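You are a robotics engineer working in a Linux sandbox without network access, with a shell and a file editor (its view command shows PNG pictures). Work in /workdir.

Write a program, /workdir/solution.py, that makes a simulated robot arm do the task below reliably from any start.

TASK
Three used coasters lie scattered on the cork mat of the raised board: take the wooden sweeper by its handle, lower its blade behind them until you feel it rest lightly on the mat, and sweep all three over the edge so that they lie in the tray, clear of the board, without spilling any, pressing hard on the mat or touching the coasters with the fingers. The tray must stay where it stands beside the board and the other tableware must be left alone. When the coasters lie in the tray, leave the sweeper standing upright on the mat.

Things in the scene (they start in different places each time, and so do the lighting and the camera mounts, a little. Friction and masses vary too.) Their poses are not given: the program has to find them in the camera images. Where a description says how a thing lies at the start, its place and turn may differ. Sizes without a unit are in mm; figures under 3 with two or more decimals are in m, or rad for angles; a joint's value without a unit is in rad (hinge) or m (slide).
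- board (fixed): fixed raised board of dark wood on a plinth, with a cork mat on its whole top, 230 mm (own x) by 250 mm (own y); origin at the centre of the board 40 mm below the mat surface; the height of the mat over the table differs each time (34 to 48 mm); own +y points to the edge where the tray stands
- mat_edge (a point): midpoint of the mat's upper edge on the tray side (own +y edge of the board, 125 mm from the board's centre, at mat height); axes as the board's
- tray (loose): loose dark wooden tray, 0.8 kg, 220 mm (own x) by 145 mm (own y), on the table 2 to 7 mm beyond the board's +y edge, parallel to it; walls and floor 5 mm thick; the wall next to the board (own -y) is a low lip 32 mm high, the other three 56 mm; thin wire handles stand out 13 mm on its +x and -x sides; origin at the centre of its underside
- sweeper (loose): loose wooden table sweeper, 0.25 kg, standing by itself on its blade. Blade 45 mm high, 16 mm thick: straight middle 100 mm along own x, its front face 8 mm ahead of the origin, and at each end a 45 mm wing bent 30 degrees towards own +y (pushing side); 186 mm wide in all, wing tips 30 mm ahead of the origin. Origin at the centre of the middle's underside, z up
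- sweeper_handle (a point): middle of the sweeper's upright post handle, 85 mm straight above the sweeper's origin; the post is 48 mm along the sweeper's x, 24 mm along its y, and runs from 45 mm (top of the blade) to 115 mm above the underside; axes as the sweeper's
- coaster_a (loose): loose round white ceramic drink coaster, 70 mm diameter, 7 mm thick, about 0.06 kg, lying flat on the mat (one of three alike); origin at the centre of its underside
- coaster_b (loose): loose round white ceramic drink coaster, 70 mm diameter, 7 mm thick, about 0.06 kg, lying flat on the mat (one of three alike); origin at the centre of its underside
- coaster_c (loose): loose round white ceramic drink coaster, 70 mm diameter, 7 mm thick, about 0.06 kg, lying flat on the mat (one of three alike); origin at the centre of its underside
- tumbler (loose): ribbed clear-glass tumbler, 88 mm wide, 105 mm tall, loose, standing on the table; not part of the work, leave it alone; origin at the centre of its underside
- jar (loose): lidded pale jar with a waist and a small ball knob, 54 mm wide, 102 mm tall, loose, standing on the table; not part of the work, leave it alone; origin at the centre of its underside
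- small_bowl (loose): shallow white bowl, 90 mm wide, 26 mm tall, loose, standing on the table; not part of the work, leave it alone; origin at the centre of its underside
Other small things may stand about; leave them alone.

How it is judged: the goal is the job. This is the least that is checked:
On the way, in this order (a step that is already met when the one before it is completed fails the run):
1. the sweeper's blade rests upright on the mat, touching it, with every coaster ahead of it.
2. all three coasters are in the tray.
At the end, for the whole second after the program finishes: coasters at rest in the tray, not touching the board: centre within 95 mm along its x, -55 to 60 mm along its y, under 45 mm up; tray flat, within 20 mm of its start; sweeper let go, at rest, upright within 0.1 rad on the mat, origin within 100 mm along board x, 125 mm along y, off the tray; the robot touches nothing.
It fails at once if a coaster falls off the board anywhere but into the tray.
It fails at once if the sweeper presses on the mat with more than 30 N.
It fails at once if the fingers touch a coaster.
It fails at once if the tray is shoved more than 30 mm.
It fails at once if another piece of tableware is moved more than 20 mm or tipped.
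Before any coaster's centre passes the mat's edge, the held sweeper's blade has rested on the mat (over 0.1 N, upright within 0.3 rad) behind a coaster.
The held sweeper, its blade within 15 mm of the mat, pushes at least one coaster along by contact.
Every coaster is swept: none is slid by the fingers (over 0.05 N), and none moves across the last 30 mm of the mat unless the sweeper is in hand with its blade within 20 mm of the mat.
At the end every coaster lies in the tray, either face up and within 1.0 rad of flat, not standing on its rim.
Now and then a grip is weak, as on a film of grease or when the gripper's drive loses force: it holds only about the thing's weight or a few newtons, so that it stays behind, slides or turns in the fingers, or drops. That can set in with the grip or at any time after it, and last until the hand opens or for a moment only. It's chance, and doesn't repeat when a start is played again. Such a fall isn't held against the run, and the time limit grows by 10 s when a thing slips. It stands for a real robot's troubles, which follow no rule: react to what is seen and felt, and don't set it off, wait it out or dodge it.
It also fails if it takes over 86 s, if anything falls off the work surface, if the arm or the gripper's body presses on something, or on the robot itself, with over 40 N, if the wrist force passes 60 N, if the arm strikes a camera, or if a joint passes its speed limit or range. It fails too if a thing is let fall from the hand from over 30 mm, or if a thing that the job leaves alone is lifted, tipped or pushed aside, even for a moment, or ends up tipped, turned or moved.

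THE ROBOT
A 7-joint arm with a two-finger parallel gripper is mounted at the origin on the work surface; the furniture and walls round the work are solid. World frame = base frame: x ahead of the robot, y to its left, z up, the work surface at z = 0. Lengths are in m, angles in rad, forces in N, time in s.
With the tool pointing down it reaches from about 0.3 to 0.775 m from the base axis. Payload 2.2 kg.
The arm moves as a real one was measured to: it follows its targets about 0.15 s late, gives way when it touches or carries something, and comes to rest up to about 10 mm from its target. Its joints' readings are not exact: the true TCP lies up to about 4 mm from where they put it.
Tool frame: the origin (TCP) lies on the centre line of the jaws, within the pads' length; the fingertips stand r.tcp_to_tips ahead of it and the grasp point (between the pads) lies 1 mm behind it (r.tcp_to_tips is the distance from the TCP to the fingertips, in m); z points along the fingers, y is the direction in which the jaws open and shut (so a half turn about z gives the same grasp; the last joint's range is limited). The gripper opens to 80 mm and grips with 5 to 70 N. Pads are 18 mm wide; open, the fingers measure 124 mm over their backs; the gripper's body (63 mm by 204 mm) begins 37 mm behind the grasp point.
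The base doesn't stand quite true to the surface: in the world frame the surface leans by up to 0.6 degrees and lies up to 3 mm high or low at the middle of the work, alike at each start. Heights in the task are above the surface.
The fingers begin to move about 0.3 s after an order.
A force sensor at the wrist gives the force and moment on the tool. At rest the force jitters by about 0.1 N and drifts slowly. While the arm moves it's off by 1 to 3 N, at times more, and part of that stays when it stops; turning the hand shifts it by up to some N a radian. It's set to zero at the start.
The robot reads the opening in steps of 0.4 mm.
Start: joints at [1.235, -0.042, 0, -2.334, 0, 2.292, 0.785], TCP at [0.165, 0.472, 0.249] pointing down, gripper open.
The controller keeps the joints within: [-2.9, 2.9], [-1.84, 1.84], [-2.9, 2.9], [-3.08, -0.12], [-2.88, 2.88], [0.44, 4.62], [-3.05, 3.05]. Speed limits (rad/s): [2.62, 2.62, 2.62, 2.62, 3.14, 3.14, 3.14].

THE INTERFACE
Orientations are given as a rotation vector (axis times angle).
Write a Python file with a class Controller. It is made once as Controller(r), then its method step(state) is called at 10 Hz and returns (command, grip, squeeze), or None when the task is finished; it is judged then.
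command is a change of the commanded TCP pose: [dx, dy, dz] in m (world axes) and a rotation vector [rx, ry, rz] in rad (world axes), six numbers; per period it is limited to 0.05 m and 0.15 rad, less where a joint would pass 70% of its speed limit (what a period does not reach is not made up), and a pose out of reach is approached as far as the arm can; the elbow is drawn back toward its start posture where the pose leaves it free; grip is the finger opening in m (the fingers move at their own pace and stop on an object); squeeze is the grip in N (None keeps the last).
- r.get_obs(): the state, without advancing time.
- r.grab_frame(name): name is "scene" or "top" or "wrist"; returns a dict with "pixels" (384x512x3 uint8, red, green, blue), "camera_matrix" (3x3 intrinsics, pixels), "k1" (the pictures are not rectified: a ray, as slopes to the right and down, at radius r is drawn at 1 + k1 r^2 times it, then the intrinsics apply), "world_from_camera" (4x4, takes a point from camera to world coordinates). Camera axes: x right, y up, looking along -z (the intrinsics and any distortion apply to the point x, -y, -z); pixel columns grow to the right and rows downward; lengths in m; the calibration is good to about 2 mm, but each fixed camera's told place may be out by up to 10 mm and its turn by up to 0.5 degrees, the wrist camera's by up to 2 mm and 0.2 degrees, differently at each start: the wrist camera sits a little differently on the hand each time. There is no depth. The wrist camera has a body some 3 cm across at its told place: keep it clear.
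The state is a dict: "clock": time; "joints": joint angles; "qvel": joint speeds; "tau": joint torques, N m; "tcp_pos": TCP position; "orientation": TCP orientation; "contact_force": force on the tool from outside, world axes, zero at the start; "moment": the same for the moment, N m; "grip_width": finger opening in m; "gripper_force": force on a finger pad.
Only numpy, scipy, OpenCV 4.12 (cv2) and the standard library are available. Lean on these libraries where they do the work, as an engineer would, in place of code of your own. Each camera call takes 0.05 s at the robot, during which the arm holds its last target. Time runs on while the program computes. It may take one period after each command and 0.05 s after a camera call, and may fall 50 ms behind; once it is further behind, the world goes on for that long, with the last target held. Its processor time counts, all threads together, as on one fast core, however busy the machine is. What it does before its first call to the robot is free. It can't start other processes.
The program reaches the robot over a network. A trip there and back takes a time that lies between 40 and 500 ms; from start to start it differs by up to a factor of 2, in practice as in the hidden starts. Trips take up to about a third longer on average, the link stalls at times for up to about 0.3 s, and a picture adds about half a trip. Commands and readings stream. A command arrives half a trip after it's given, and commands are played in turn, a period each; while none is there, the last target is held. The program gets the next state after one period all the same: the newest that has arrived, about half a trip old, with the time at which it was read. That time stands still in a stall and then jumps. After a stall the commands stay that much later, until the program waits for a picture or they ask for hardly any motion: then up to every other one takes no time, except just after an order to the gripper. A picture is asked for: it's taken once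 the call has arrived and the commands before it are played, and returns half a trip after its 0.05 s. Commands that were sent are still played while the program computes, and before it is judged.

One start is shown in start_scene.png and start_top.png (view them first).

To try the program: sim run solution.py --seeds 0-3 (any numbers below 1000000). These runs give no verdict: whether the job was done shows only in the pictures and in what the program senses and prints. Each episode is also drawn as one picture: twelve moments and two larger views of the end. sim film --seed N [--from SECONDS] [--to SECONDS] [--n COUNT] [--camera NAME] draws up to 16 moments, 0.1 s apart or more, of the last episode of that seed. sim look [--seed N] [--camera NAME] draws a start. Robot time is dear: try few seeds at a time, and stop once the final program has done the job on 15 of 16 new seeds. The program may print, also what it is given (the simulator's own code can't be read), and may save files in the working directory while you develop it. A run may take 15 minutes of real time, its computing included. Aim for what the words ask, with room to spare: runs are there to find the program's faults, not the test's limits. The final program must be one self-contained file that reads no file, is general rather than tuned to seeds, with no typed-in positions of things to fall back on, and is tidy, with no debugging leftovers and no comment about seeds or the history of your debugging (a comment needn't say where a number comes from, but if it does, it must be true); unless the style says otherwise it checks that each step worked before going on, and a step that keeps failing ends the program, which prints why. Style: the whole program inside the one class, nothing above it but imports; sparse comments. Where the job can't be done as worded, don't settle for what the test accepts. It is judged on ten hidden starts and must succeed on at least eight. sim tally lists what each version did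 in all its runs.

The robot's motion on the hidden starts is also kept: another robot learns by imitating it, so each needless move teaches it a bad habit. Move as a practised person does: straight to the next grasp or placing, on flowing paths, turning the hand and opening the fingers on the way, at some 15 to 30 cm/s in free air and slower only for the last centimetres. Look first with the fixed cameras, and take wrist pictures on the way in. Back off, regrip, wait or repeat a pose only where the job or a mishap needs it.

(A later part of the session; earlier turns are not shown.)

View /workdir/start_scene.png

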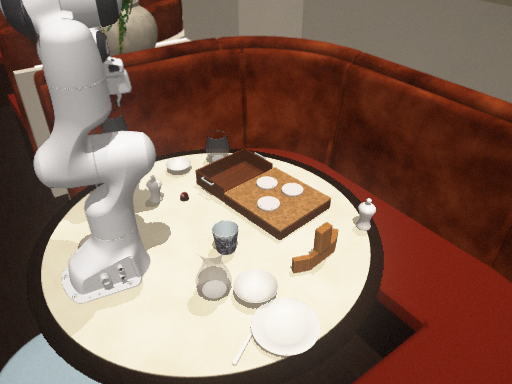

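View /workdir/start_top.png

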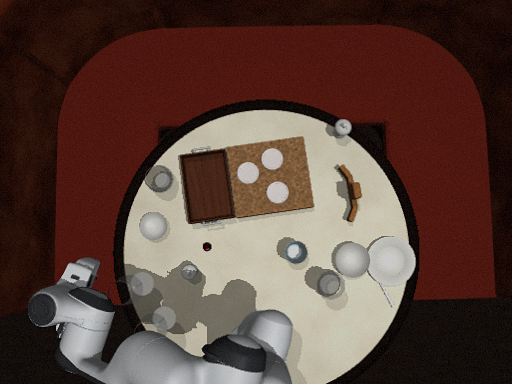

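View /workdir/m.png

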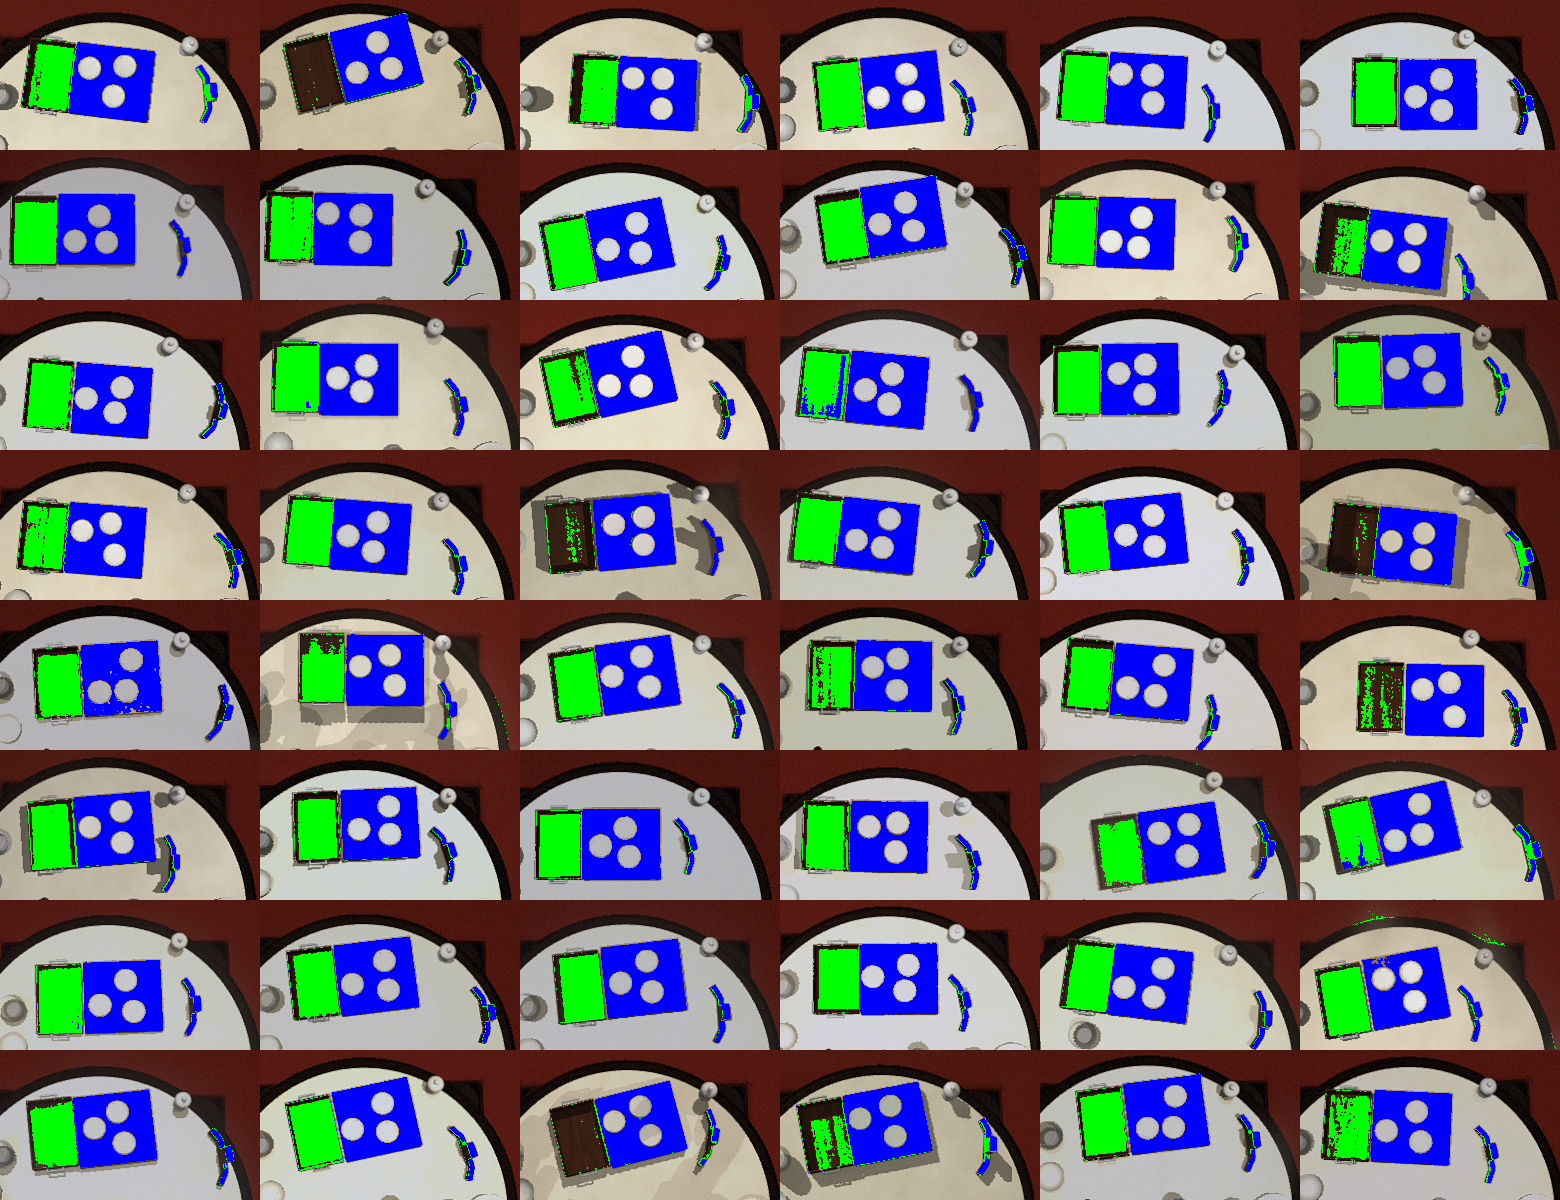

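```bash
cd /workdir; cat > dev/base.py <<'E'
import numpy as np, cv2
from scipy.spatial.transform import Rotation as Rot
def project(f,P):
    T=f['world_from_camera']; c=(np.asarray(P)-T[:3,3])@T[:3,:3]
    d=np.maximum(-c[...,2],1e-3); u=np.stack([c[...,0]/d,-c[...,1]/d],-1)
    u=u*(1+f['k1']*np.minimum((u*u).sum(-1,keepdims=True),3))
    K=f['camera_matrix']; return u*[K[0,0],K[1,1]]+K[:2,2]
def plan(f,z,res):
    x,y=np.meshgrid(np.arange(.15,.9,res),np.arange(-.6,.6,res),indexing='ij')
    uv=project(f,np.stack([x,y,0*x+z],-1)).astype(np.float32)
    return cv2.remap(f['pixels'],uv,None,cv2.INTER_LINEAR).astype(np.float32)
def orange(im):
    R,G,B=cv2.split(im)
    c=lambda v:np.clip(v,0,1)
    return c(((R-B)/(R+1)-.3)/.15)*c(((G-B)/(np.abs(R-B)+1)-.15)/.1)*c((G-35)/35)
def search(m,res,half,paint):
    k=np.arange(-round(half/res),round(half/res)+1)*res
    x,y=np.meshgrid(k,k,indexing='ij'); best=(-1e9,)
    m=cv2.copyMakeBorder(m,*[len(k)//2]*4,cv2.BORDER_CONSTANT)
    for a in np.radians(np.arange(-180,180,5)):
        t=paint(x*np.cos(a)+y*np.sin(a),y*np.cos(a)-x*np.sin(a)).astype(np.float32)
        _,v,_,(j,i)=cv2.minMaxLoc(cv2.matchTemplate(m,t,cv2.TM_CCORR)/t[t>0].sum())
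        if v>best[0]: best=(v,np.array([.15+i*res,-.6+j*res,a]))
    return best
def coarse(f):
    im=plan(f,.041,.008); o=orange(im); dark=np.clip((90-im[...,1])/30,0,1)
    def pb(x,y):
        mat=(abs(x)<.115)&(abs(y)<.125); tray=(abs(x)<.11)&(abs(y-.202)<.07)
        ring=(abs(x)<.14)&(y>-.15)&(y<.16)&~mat
        return np.stack([1.*mat-ring,.5*tray-.5*mat],-1)
    sb,b=search(np.dstack([o,dark]),.008,.3,pb)
    o=orange(plan(f,.045,.004))
    x,y=np.meshgrid(np.arange(.15,.9,.004)-b[0],np.arange(-.6,.6,.004)-b[1],indexing='ij'); a=b[2]
    u,v=x*np.cos(a)+y*np.sin(a),y*np.cos(a)-x*np.sin(a)
    o[(abs(u)<.125)&(v>-.135)&(v<.29)]=0
    def ps(x,y):
        d=abs(y-np.maximum(abs(x)-.052,0)*.577)
        on=(d<.009)&(abs(x)<.092)
        return 1.*on-.4*((d<.028)&(abs(x)<.11)&~on&(abs(x)>.03))
    ss,s=search(o,.004,.12,ps)
    return sb,b,ss,s
E
cat > dev/t1.py <<'E'
import sys,glob,pickle,time; sys.path.insert(0,'dev')
from base import *
f=pickle.load(open(glob.glob('data/cap0*')[0],'rb'))['top']
np.set_printoptions(precision=3,suppress=True)
for i in range(48):
    f['pixels']=cv2.imread(f'looks/top{i}.png')[...,::-1].copy()
    t=time.process_time(); r=coarse(f); print(i,'%.2f'%r[0],r[1],'%.2f'%r[2],r[3],'%.2f'%(time.process_time()-t))
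E
python3 dev/t1.py
```

```text
0 0.76 [ 0.486 -0.048 -0.175] 0.64 [ 0.45  -0.344  0.087] 0.32
1 0.78 [ 0.566 -0.064  0.262] 0.54 [ 0.474 -0.356  0.175] 0.21
2 0.76 [ 0.446 -0.12  -0.087] 0.65 [ 0.414 -0.412 -0.087] 0.21
3 0.75 [ 0.462 -0.08   0.087] 0.63 [ 0.41  -0.276  0.262] 0.21
4 0.75 [ 0.462 -0.032 -0.087] 0.69 [ 0.386 -0.232  0.   ] 0.21
5 0.73 [ 0.454 -0.128  0.   ] 0.55 [ 0.402 -0.392  0.087] 0.21
6 0.74 [0.494 0.    0.   ] 0.66 [ 0.43  -0.264  0.087] 0.21
7 0.76 [ 0.494  0.008 -0.087] 0.55 [ 0.402 -0.324 -0.262] 0.21
8 0.74 [ 0.462 -0.04   0.175] 0.66 [ 0.382 -0.32  -0.262] 0.21
9 0.73 [ 0.534 -0.08   0.175] 0.54 [ 0.414 -0.428  0.262] 0.21
10 0.74 [ 0.486  0.    -0.087] 0.62 [ 0.442 -0.316  0.   ] 0.21
11 0.76 [ 0.43  -0.024 -0.175] 0.73 [ 0.322 -0.212  0.   ] 0.21
12 0.76 [ 0.43  -0.048 -0.087] 0.55 [ 0.39  -0.376 -0.262] 0.21
13 0.73 [ 0.494 -0.008  0.   ] 0.71 [ 0.406 -0.316  0.175] 0.21
14 0.78 [ 0.51  -0.048  0.175] 0.59 [ 0.39  -0.336  0.087] 0.21
15 0.72 [ 0.462 -0.032 -0.087] 0.68 [ 0.422 -0.3    0.175] 0.22
16 0.76 [ 0.494 -0.008  0.   ] 0.66 [ 0.426 -0.264 -0.262] 0.22
17 0.79 [ 0.526 -0.08   0.   ] 0.57 [ 0.474 -0.32   0.175] 0.22
18 0.74 [ 0.462 -0.032 -0.087] 0.57 [ 0.398 -0.416  0.262] 0.22
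19 0.73 [ 0.47  -0.048 -0.087] 0.63 [ 0.374 -0.312  0.175] 0.21
20 0.75 [ 0.486 -0.056  0.087] 0.63 [ 0.442 -0.3    0.175] 0.22
21 0.71 [ 0.478 -0.008 -0.087] 0.62 [ 0.426 -0.332 -0.175] 0.21
22 0.74 [ 0.486 -0.032  0.087] 0.60 [ 0.406 -0.332  0.087] 0.21
23 0.76 [ 0.446 -0.056 -0.087] 0.60 [ 0.406 -0.388  0.262] 0.21
24 0.73 [ 0.494 -0.08   0.   ] 0.62 [ 0.382 -0.388 -0.262] 0.21
25 0.76 [ 0.526 -0.088  0.   ] 0.64 [ 0.394 -0.28   0.   ] 0.22
26 0.74 [ 0.51  -0.064  0.175] 0.67 [ 0.394 -0.364  0.262] 0.22
27 0.75 [ 0.51  -0.056  0.   ] 0.58 [ 0.418 -0.244  0.175] 0.21
28 0.76 [ 0.486 -0.048 -0.087] 0.64 [ 0.35  -0.228 -0.262] 0.21
29 0.77 [ 0.43  -0.144  0.   ] 0.60 [ 0.374 -0.372  0.175] 0.22
30 0.74 [ 0.494 -0.056  0.087] 0.65 [ 0.382 -0.232 -0.087] 0.22
31 0.74 [ 0.51  -0.072  0.   ] 0.57 [ 0.414 -0.28   0.262] 0.22
32 0.76 [ 0.454 -0.016  0.   ] 0.63 [ 0.438 -0.224  0.175] 0.22
33 0.74 [ 0.478 -0.04   0.   ] 0.66 [ 0.394 -0.292  0.262] 0.22
34 0.73 [ 0.454 -0.136  0.175] 0.69 [ 0.426 -0.396 -0.087] 0.22
35 0.72 [ 0.518 -0.056  0.175] 0.68 [ 0.414 -0.412  0.175] 0.22
36 0.73 [ 0.438 -0.08   0.   ] 0.67 [ 0.402 -0.296  0.   ] 0.22
37 0.75 [ 0.502 -0.064  0.087] 0.59 [ 0.382 -0.396  0.175] 0.21
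38 0.76 [ 0.494 -0.08   0.087] 0.68 [ 0.382 -0.324  0.   ] 0.21
39 0.75 [ 0.494 -0.072  0.   ] 0.68 [ 0.418 -0.264  0.175] 0.22
40 0.74 [ 0.478 -0.04  -0.175] 0.66 [ 0.362 -0.388 -0.087] 0.21
41 0.72 [ 0.47  -0.032  0.175] 0.73 [ 0.39  -0.236  0.262] 0.22
42 0.73 [ 0.502 -0.056  0.087] 0.56 [ 0.398 -0.392  0.087] 0.22
43 0.75 [ 0.526 -0.064  0.175] 0.58 [ 0.414 -0.34   0.262] 0.22
44 0.74 [ 0.51  -0.072  0.262] 0.45 [ 0.518 -0.296  0.262] 0.22
45 0.78 [ 0.518 -0.032  0.175] 0.64 [ 0.434 -0.344 -0.087] 0.22
46 0.76 [ 0.542 -0.096  0.087] 0.57 [ 0.45  -0.356  0.087] 0.21
47 0.77 [ 0.502 -0.048 -0.087] 0.67 [ 0.414 -0.288  0.175] 0.22
```

```bash
cd /workdir; cat dev/base.py > dev/cap2.py; cat >> dev/cap2.py <<'E'
import pickle,os,time
class Controller:
    def __init__(s,r):
        s.r=r; s.flow=s.run(); s.log=[]; s.fr=[]
    def step(s,st):
        s.st=st
        if not s.log: s.p=st['tcp_pos'].copy(); s.R=Rot.from_rotvec(st['orientation'])
        t=next(s.flow,None)
        if t is None:
            pickle.dump((s.log,s.fr),open(f'/workdir/data/mv{int(time.time()*10)}.pkl','wb')); return None
        p,R=t; c=np.r_[p-s.p,(R*s.R.inv()).as_rotvec()]; s.p,s.R=p,R
        s.log.append((st,p,R.as_rotvec()))
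        return c,.08,None
    def move(s,p,yaw,T):
        p0,R0=s.p,s.R; d=(Rot.from_euler('xz',[np.pi,yaw])*R0.inv()).as_rotvec(); n=int(T*10)
        for i in range(1,n+1):
            u=i/n; u=u**3*(10-15*u+6*u*u)
            yield p0+(p-p0)*u,Rot.from_rotvec(d*u)*R0
    def pic(s,n):
        f=s.r.grab_frame(n); s.fr.append((n,f,s.r.get_obs())); return f
    def run(s):
        f=s.pic('top'); s.pic('scene'); _,b,_,w=coarse(f); print(b,w)
        v=np.r_[(b[0]+w[0])/2+.01,(b[1]+.15+w[1]-.03)/2,.28]
        yield from s.move(v,(b[2]+w[2])/2,3)
        s.pic('wrist')
        for i in range(8): yield s.p,s.R
        s.pic('wrist')
        yield from s.move(np.r_[w[:2],.16],w[2],1.4)
        s.pic('wrist')
        for i in range(8): yield s.p,s.R
        s.pic('wrist')
E
sim run dev/cap2.py --seeds 1; sim run dev/cap2.py --seeds 25;  sim run dev/cap2.py --seeds 9
cat > dev/t2.py <<'E'
import glob,pickle,cv2,numpy as np
from scipy.spatial.transform import Rotation as Rot
np.set_printoptions(precision=1,suppress=True,linewidth=200)
rows=[]
for k,fn in enumerate(sorted(glob.glob('data/mv*'))):
    log,fr=pickle.load(open(fn,'rb'))
    rows.append(np.hstack([fr[i][1]['pixels'][...,::-1] for i in (2,3,5)]))
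    if k==0:
      for st,p,r in log: print('%.2f'%st['clock'],p*1e3,st['tcp_pos']*1e3,(st['tcp_pos']-p)*1e3,np.degrees((Rot.from_rotvec(st['orientation'])*Rot.from_rotvec(r).inv()).as_rotvec()),st['contact_force'])
    else:
      for st,p,r in (log[37],log[-1]): print('%.2f'%st['clock'],p*1e3,st['tcp_pos']*1e3,(st['tcp_pos']-p)*1e3,np.degrees((Rot.from_rotvec(st['orientation'])*Rot.from_rotvec(r).inv()).as_rotvec()),st['contact_force'])
    for n,f,st in fr: print(n,st['clock'],f['world_from_camera'][:3,3]*1e3,st['tcp_pos']*1e3)
cv2.imwrite('m.png',np.vstack(rows))
E
python3 dev/t2.py
```

View /workdir/m.png

```text
seed 1: ran (8.44 s, 0.25 s of it while the program computed)
  peaks (forces smoothed over 0.04 s; joint_speed as a share of its limit): {'wrist_N': 26.79, 'joint_speed': 0.28}
  printed:
    [ 0.566      -0.064       0.26179939] [ 0.474      -0.356       0.17453293]
seed 1 drawn, picture: /workdir/pics/film_2_1.png
1 run
seed 25: ran (8.91 s, 0.23 s of it while the program computed)
  peaks (forces smoothed over 0.04 s; joint_speed as a share of its limit): {'wrist_N': 35.28, 'joint_speed': 0.32}
  printed:
    [ 0.534 -0.104  0.   ] [ 0.41  -0.304  0.   ]
seed 25 drawn, picture: /workdir/pics/film_3_25.png
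1 run
seed 9: ran (8.49 s, 0.24 s of it while the program computed)
  peaks (forces smoothed over 0.04 s; joint_speed as a share of its limit): {'wrist_N': 35.24, 'joint_speed': 0.33}
  printed:
    [ 0.574      -0.064       0.17453293] [ 0.454      -0.42        0.26179939]
seed 9 drawn, picture: /workdir/pics/film_4_9.png
1 run
0.00 [164.5 470.7 248.3] [164.4 470.9 248.3] [-0.1  0.2 -0. ] [-0.  0.  0.] [0. 0. 0.]
0.61 [165.3 469.3 248.4] [164.4 470.9 248.3] [-1.   1.7 -0.1] [0.  0.  0.2] [-0.   0.1 -0.4]
0.71 [167.5 465.6 248.6] [164.4 470.9 248.3] [-3.1  5.3 -0.3] [-0.   0.   0.5] [-0.   0.  -0.2]
0.80 [171.4 459.  248.9] [164.4 470.9 248.3] [-7.  11.9 -0.6] [-0.   0.   1.1] [0.  0.1 0. ]
0.91 [177.3 448.9 249.4] [164.9 470.4 248. ] [-12.4  21.5  -1.4] [-0.  0.  2.] [-0.3  0.7 -0.3]
1.01 [185.5 435.  250.1] [167.2 468.3 246.7] [-18.4  33.4  -3.4] [-0.2  0.1  3. ] [-0.8  0.1  0.6]
1.10 [196.1 417.1 251. ] [171.5 464.3 245. ] [-24.6  47.2  -6. ] [-0.4  0.2  4. ] [-1.5  0.7 -0.2]
1.21 [208.9 395.2 252.2] [179.1 455.4 243.8] [-29.9  60.1  -8.3] [-0.6  0.4  4.9] [-0.1  1.1 -1.6]
1.31 [224.  369.7 253.5] [187.9 443.2 244.2] [-36.1  73.5  -9.3] [-0.7  0.5  5.7] [-0.9  1.1  1.5]
1.40 [241.1 340.6 254.9] [197.5 428.6 245.2] [-43.6  88.   -9.7] [-0.7  0.7  6.9] [ 0.4  1.5 -0.5]
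1.47 [260.  308.5 256.6] [206.  415.5 246.1] [-54.  107.  -10.5] [-0.7  0.8  8.6] [ 0.   2.2 -1.4]
1.60 [280.4 273.8 258.4] [225.7 391.2 250.5] [-54.8 117.3  -7.8] [0.4 0.5 8.6] [-6.6 29.2 -7.1]
1.71 [302.  237.2 260.2] [240.5 374.5 255.5] [-61.5 137.4  -4.8] [1.3 0.2 9.1] [-3.3 10.4  1.5]
1.80 [324.4 199.2 262.2] [263.6 334.5 252.5] [-60.8 135.3  -9.6] [-0.1  0.5 10.1] [-2.2  2.6  2.2]
1.91 [347.2 160.5 264.1] [291.8 283.  251.5] [-55.4 122.5 -12.6] [-0.4  0.9 10.1] [1.9 0.2 1. ]
2.00 [370.  121.8 266.1] [310.4 246.  254.6] [-59.5 124.2 -11.5] [-0.1  0.8 10.7] [-0.2 -0.3 -1.3]
2.10 [392.3  83.8 268.1] [329.  208.8 258.8] [-63.3 125.   -9.3] [ 0.3  0.5 10.9] [-0.9  0.4 -0.1]
2.20 [413.9  47.1 269.9] [349.1 170.5 262.1] [-64.9 123.4  -7.9] [ 0.5  0.1 10.9] [ 1.2  2.1 -1.7]
2.31 [434.3  12.4 271.7] [370.2 127.1 263.8] [-64.2 114.7  -7.9] [ 0.8 -0.2 10.2] [ 1.6 -0.2  1.2]
2.39 [453.3 -19.7 273.3] [385.5  94.3 267.1] [-67.7 114.   -6.3] [ 1.2 -0.7 10.3] [-0.1  0.2  1.4]
2.51 [470.4 -48.7 274.8] [406.9  50.8 272.9] [-63.5  99.5  -1.9] [ 1.6 -1.4  9. ] [-1.3  1.1  1.5]
2.61 [485.4 -74.3 276.1] [425.   15.  276.6] [-60.5  89.4   0.5] [ 1.2 -1.9  8.3] [-1.4 -0.2  2.6]
2.71 [498.3 -96.2 277.2] [442.4 -18.2 278.7] [-55.9  77.9   1.4] [ 0.4 -2.   7.5] [-0.7 -3.5  1. ]
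2.81 [ 508.8 -114.   278.2] [459.2 -47.1 279.8] [-49.6  67.    1.6] [ 0.  -2.   6.5] [-1.8 -1.2  1.8]
2.91 [ 517.  -128.   278.9] [475.1 -72.3 280.3] [-41.9  55.7   1.4] [-0.2 -2.   5.4] [-1.6 -1.4 -0.1]
3.01 [ 523.  -138.1  279.4] [489.6 -94.  280.4] [-33.4  44.    1. ] [-0.5 -2.1  4.2] [-2.5 -0.6 -0.3]
3.11 [ 526.9 -144.7  279.7] [ 501.5 -112.1  280.1] [-25.3  32.6   0.4] [-0.8 -2.   3. ] [-0.5 -1.7 -0.3]
3.20 [ 529.  -148.3  279.9] [ 510.2 -125.7  279.9] [-18.9  22.7  -0. ] [-0.9 -1.8  2. ] [ 0.3 -0.5 -1.5]
3.31 [ 529.9 -149.8  280. ] [ 517.8 -137.8  279.8] [-12.1  12.   -0.2] [-1.  -1.6  1. ] [-1.5  0.  -0.4]
3.40 [ 530. -150.  280.] [ 522.4 -144.1  279.8] [-7.6  5.9 -0.2] [-1.1 -1.4  0.3] [-0.9 -1.1  0.3]
3.51 [ 530. -150.  280.] [ 525.9 -147.8  279.7] [-4.1  2.2 -0.3] [-1.1 -1.2 -0.2] [-2.  -0.3  0.1]
3.75 [ 530. -150.  280.] [ 528.1 -149.3  279.4] [-1.9  0.7 -0.6] [-1.1 -1.  -0.4] [-1.1  0.  -0.2]
3.85 [ 530. -150.  280.] [ 528.  -149.3  279.4] [-2.   0.7 -0.6] [-1.  -0.9 -0.4] [-1.5  0.2 -0.1]
3.95 [ 530. -150.  280.] [ 528.1 -149.2  279.4] [-1.9  0.8 -0.6] [-1.  -0.9 -0.4] [-1.6 -0.2 -0.4]
4.05 [ 530. -150.  280.] [ 528.2 -149.   279.3] [-1.8  1.  -0.7] [-1.  -0.9 -0.3] [-1.7  0.2 -0.2]
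4.16 [ 530. -150.  280.] [ 528.3 -148.9  279.2] [-1.7  1.1 -0.8] [-0.9 -1.  -0.3] [-1.6 -0.1 -0. ]
4.26 [ 530. -150.  280.] [ 528.4 -148.9  279.2] [-1.6  1.1 -0.8] [-0.9 -1.  -0.3] [-1.5 -0.3 -0.1]
4.35 [ 530. -150.  280.] [ 528.5 -148.9  279.1] [-1.5  1.1 -0.9] [-0.9 -1.  -0.3] [-1.8  0.1  0.2]
4.45 [ 529.8 -150.7  279.6] [ 528.6 -148.9  279. ] [-1.3  1.8 -0.6] [-0.8 -1.  -0.3] [-1.8 -0.1 -0. ]
4.70 [ 528.7 -154.8  277.2] [ 528.7 -148.8  278.9] [0.  6.  1.7] [-0.7 -1.  -0.3] [-1.8 -0.3 -0.2]
4.79 [ 526.1 -164.3  271.7] [ 528.7 -148.9  278.9] [ 2.6 15.4  7.2] [-0.7 -1.  -0.2] [-1.7  0.   0. ]
4.91 [ 521.9 -179.8  262.6] [ 528.5 -149.4  278.8] [ 6.6 30.4 16.2] [-0.7 -1.  -0.1] [-1.6  0.3 -0. ]
5.00 [ 516.2 -200.8  250.4] [ 527.6 -152.3  278.1] [11.4 48.5 27.7] [-0.7 -0.9  0. ] [-1.8  0.2  1. ]
5.11 [ 509.4 -225.8  235.9] [ 524.4 -161.7  274.3] [15.  64.  38.5] [-0.7 -0.5  0.1] [-0.8  1.   0.7]
5.21 [ 502. -253.  220.] [ 518.1 -177.1  266.6] [16.1 75.9 46.6] [-0.7  0.4  0.2] [-1.   1.   0.2]
5.31 [ 494.6 -280.2  204.1] [ 510.6 -197.5  255.2] [16.  82.7 51.1] [-0.7  1.1  0.2] [-2.3  0.3  0.4]
5.40 [ 487.8 -305.2  189.6] [ 503.6 -219.7  242.2] [15.8 85.6 52.6] [-0.6  1.3  0.2] [-2.2 -0.7 -1.3]
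5.50 [ 482.1 -326.2  177.4] [ 495.2 -246.3  226. ] [13.1 79.9 48.6] [-0.5  1.4  0.1] [-1.5 -1.2  0.5]
5.60 [ 477.9 -341.7  168.3] [ 485.6 -272.9  209. ] [ 7.8 68.8 40.7] [-0.4  1.3 -0.1] [-1.4  0.9 -1.3]
5.71 [ 475.3 -351.2  162.8] [ 476.6 -299.8  192.8] [ 1.3 51.4 30. ] [-0.4  1.3 -0.4] [-2.9 -0.9 -2.8]
5.80 [ 474.2 -355.3  160.4] [ 470.8 -319.7  181.7] [-3.3 35.6 21.3] [-0.4  1.2 -0.5] [-1.6 -0.7 -0.8]
5.91 [ 474. -356.  160.] [ 466.7 -337.4  171.4] [-7.3 18.6 11.4] [-0.4  1.3 -0.7] [-3.  -0.  -1.2]
6.00 [ 474. -356.  160.] [ 465.6 -346.6  165.2] [-8.4  9.4  5.2] [-0.4  1.3 -0.7] [-2.9 -2.   0.1]
6.26 [ 474. -356.  160.] [ 468.5 -351.6  161.1] [-5.5  4.4  1.1] [-0.1  1.1 -0.6] [-1.5  0.2  0.2]
6.36 [ 474. -356.  160.] [ 469.4 -351.3  161.3] [-4.6  4.7  1.3] [-0.1  1.  -0.5] [-1.5  0.1 -0.1]
6.46 [ 474. -356.  160.] [ 469.7 -350.9  161.1] [-4.3  5.1  1.1] [ 0.   1.  -0.5] [-1.9  0.  -0.1]
6.56 [ 474. -356.  160.] [ 469.9 -350.8  160.8] [-4.1  5.2  0.8] [ 0.2  0.9 -0.5] [-1.4 -0.2  0. ]
6.65 [ 474. -356.  160.] [ 470.  -350.8  160.5] [-4.   5.2  0.5] [ 0.3  0.8 -0.6] [-1.6 -0.2 -0. ]
6.75 [ 474. -356.  160.] [ 470.3 -350.7  160.3] [-3.7  5.3  0.3] [ 0.5  0.7 -0.6] [-1.4  0.   0.2]
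6.86 [ 474. -356.  160.] [ 470.7 -350.5  160. ] [-3.3  5.5  0. ] [ 0.6  0.6 -0.6] [-1.4  0.4 -0.1]
top 0.1083 [ 330.1   -9.4 1558.4] [164.4 470.9 248.3]
scene 0.2583 [-194.7 -883.6  807. ] [164.4 470.9 248.3]
wrist 3.65 [ 603.3 -143.1  365.9] [ 527.9 -149.2  279.4]
wrist 4.6 [ 605.  -143.6  365.2] [ 528.7 -148.8  278.9]
wrist 6.15 [ 545.7 -349.8  245.2] [ 466.8 -351.8  160.8]
wrist 7.1083 [ 549.7 -351.4  244.1] [ 471.3 -350.4  159.6]
4.51 [ 482. -144.  280.] [ 480.3 -142.8  279.9] [-1.7  1.2 -0.1] [-0.9 -1.  -0.5] [-0.2  0.2  0.1]
7.10 [ 410. -304.  160.] [ 405.9 -298.9  161. ] [-4.1  5.1  1. ] [ 0.3  0.9 -0.5] [-0.2  0.3  0.1]
top 0.15 [ 313.1   -0.4 1577.4] [164.4 470.9 248.3]
scene 0.3583 [-222.3 -903.5  799.1] [164.4 470.9 248.3]
wrist 3.8 [ 554.7 -154.   365.7] [ 480.1 -142.8  279.3]
wrist 4.8 [ 555.7 -154.5  366.2] [ 480.2 -142.8  279.8]
wrist 6.4 [ 481.7 -312.3  245.2] [ 403.7 -300.   161.2]
wrist 7.5667 [ 484.2 -312.6  244.5] [ 406.3 -298.8  160.6]
4.40 [ 524. -182.  280.] [ 522.7 -180.7  278.9] [-1.3  1.3 -1.1] [-0.9 -0.9 -0.3] [-0.9 -0.4 -0.3]
6.92 [ 454. -420.  160.] [ 451.9 -414.2  159.6] [-2.1  5.8 -0.4] [ 0.7  0.2 -0.7] [-0.7 -0.9 -0.1]
top 0.1167 [ 309.1  -15.  1584.3] [164.4 470.9 248.3]
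scene 0.2583 [-218.5 -868.8  807.1] [164.4 470.9 248.3]
wrist 3.7 [ 597.4 -174.8  365.7] [ 521.9 -181.1  279.4]
wrist 4.65 [ 599.3 -175.4  364.9] [ 523.  -180.5  278.7]
wrist 6.2083 [ 525.5 -406.2  244.8] [ 447.2 -415.3  160.5]
wrist 7.1583 [ 530.  -408.4  244. ] [ 452.1 -414.5  159.1]
```

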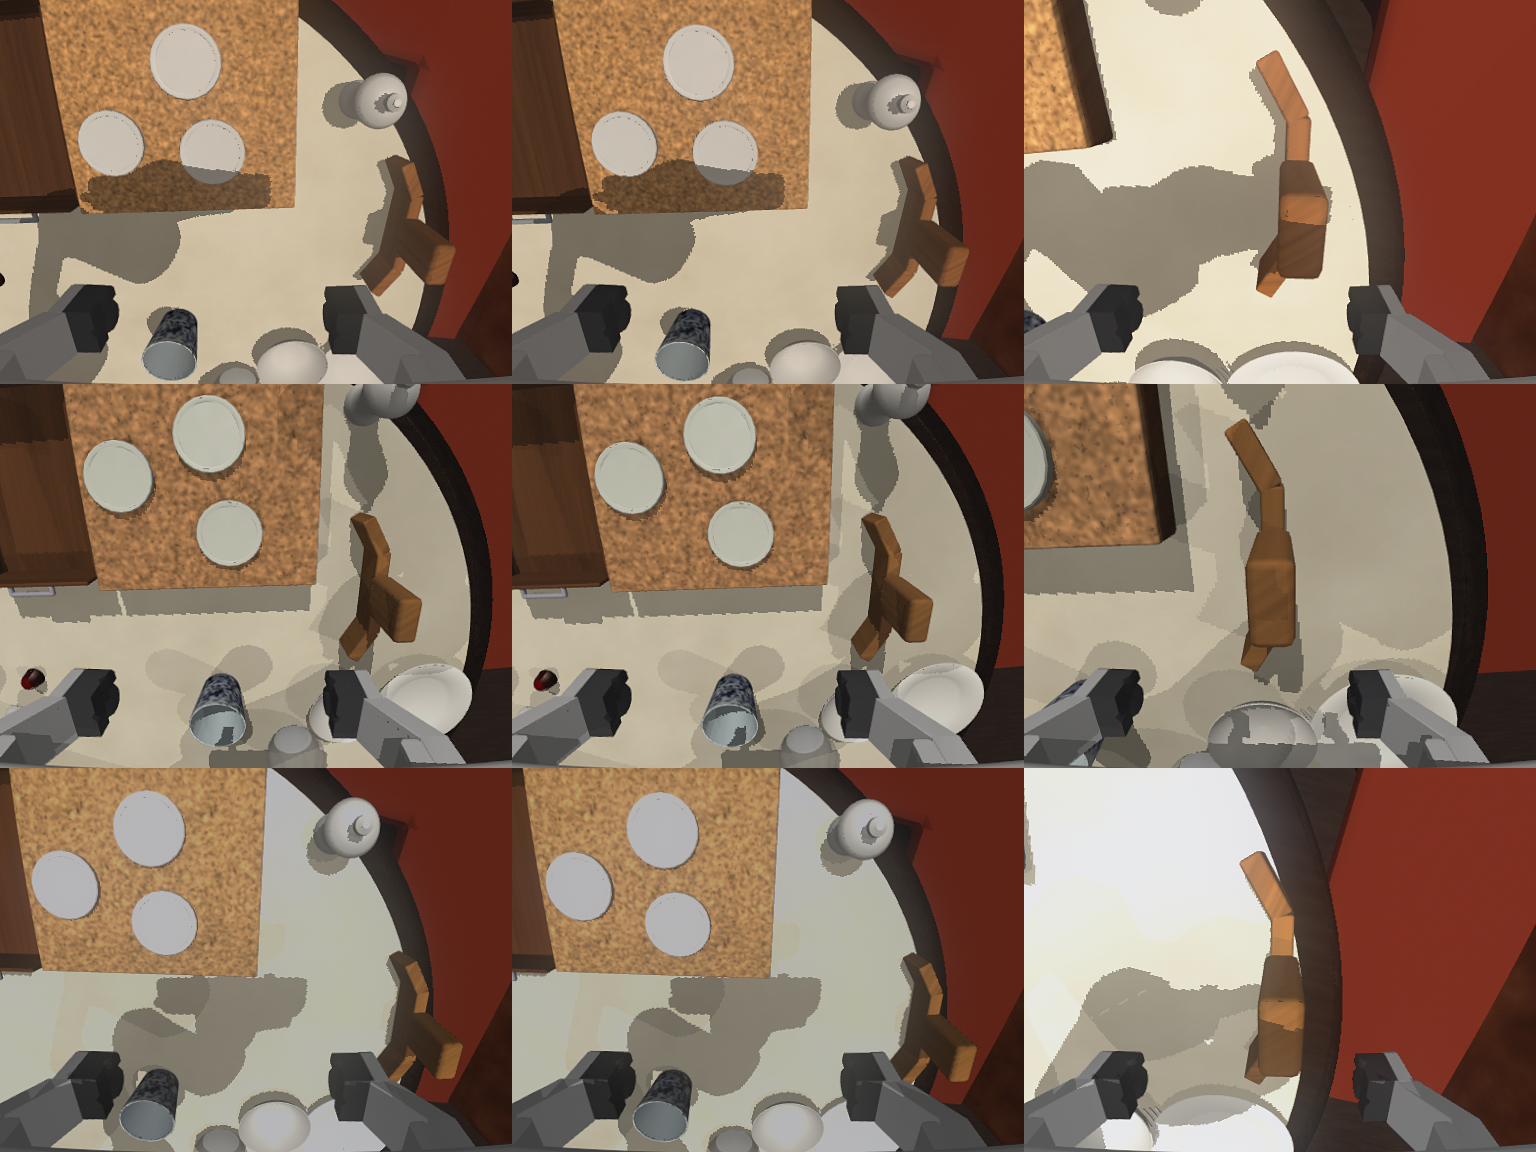

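```bash
cd /workdir; sim film --seed 9 --from 1.0 --to 2.1 --n 6 --camera top;sim film --seed 9 --from 1.0 --to 2.1 --n 6 --camera wrist; sim film --seed 9 --from 1.0 --to 2.1 --n 6 --camera scene
```

View /workdir/pics/film_4_9.png

```text
picture: /workdir/pics/part_0_9.png
picture: /workdir/pics/part_1_9.png
picture: /workdir/pics/part_2_9.png
```

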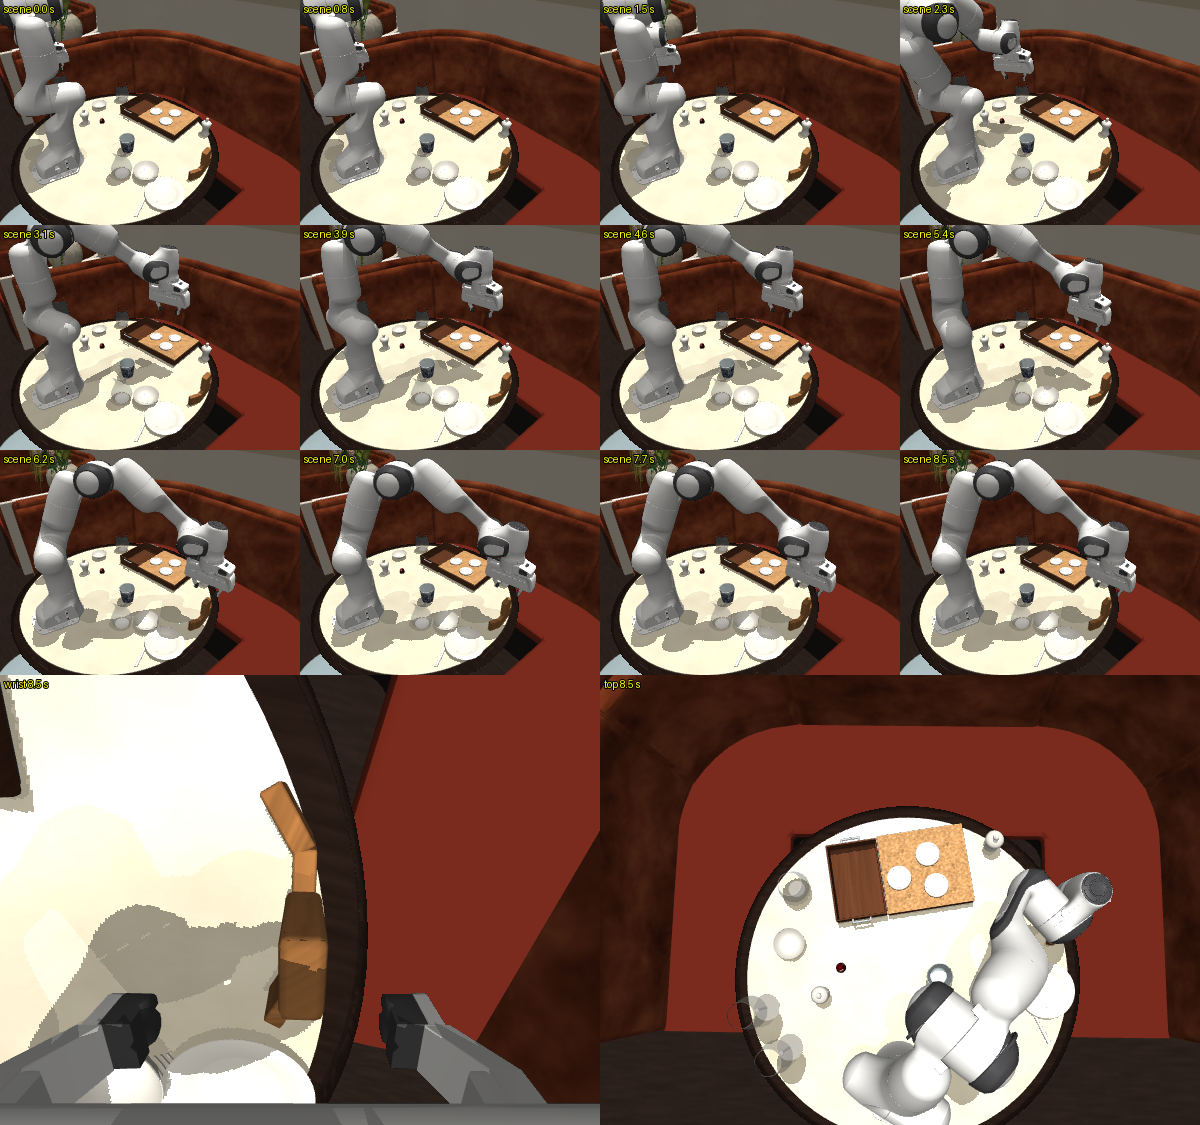

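View /workdir/pics/part_1_9.png

View /workdir/pics/part_0_9.png

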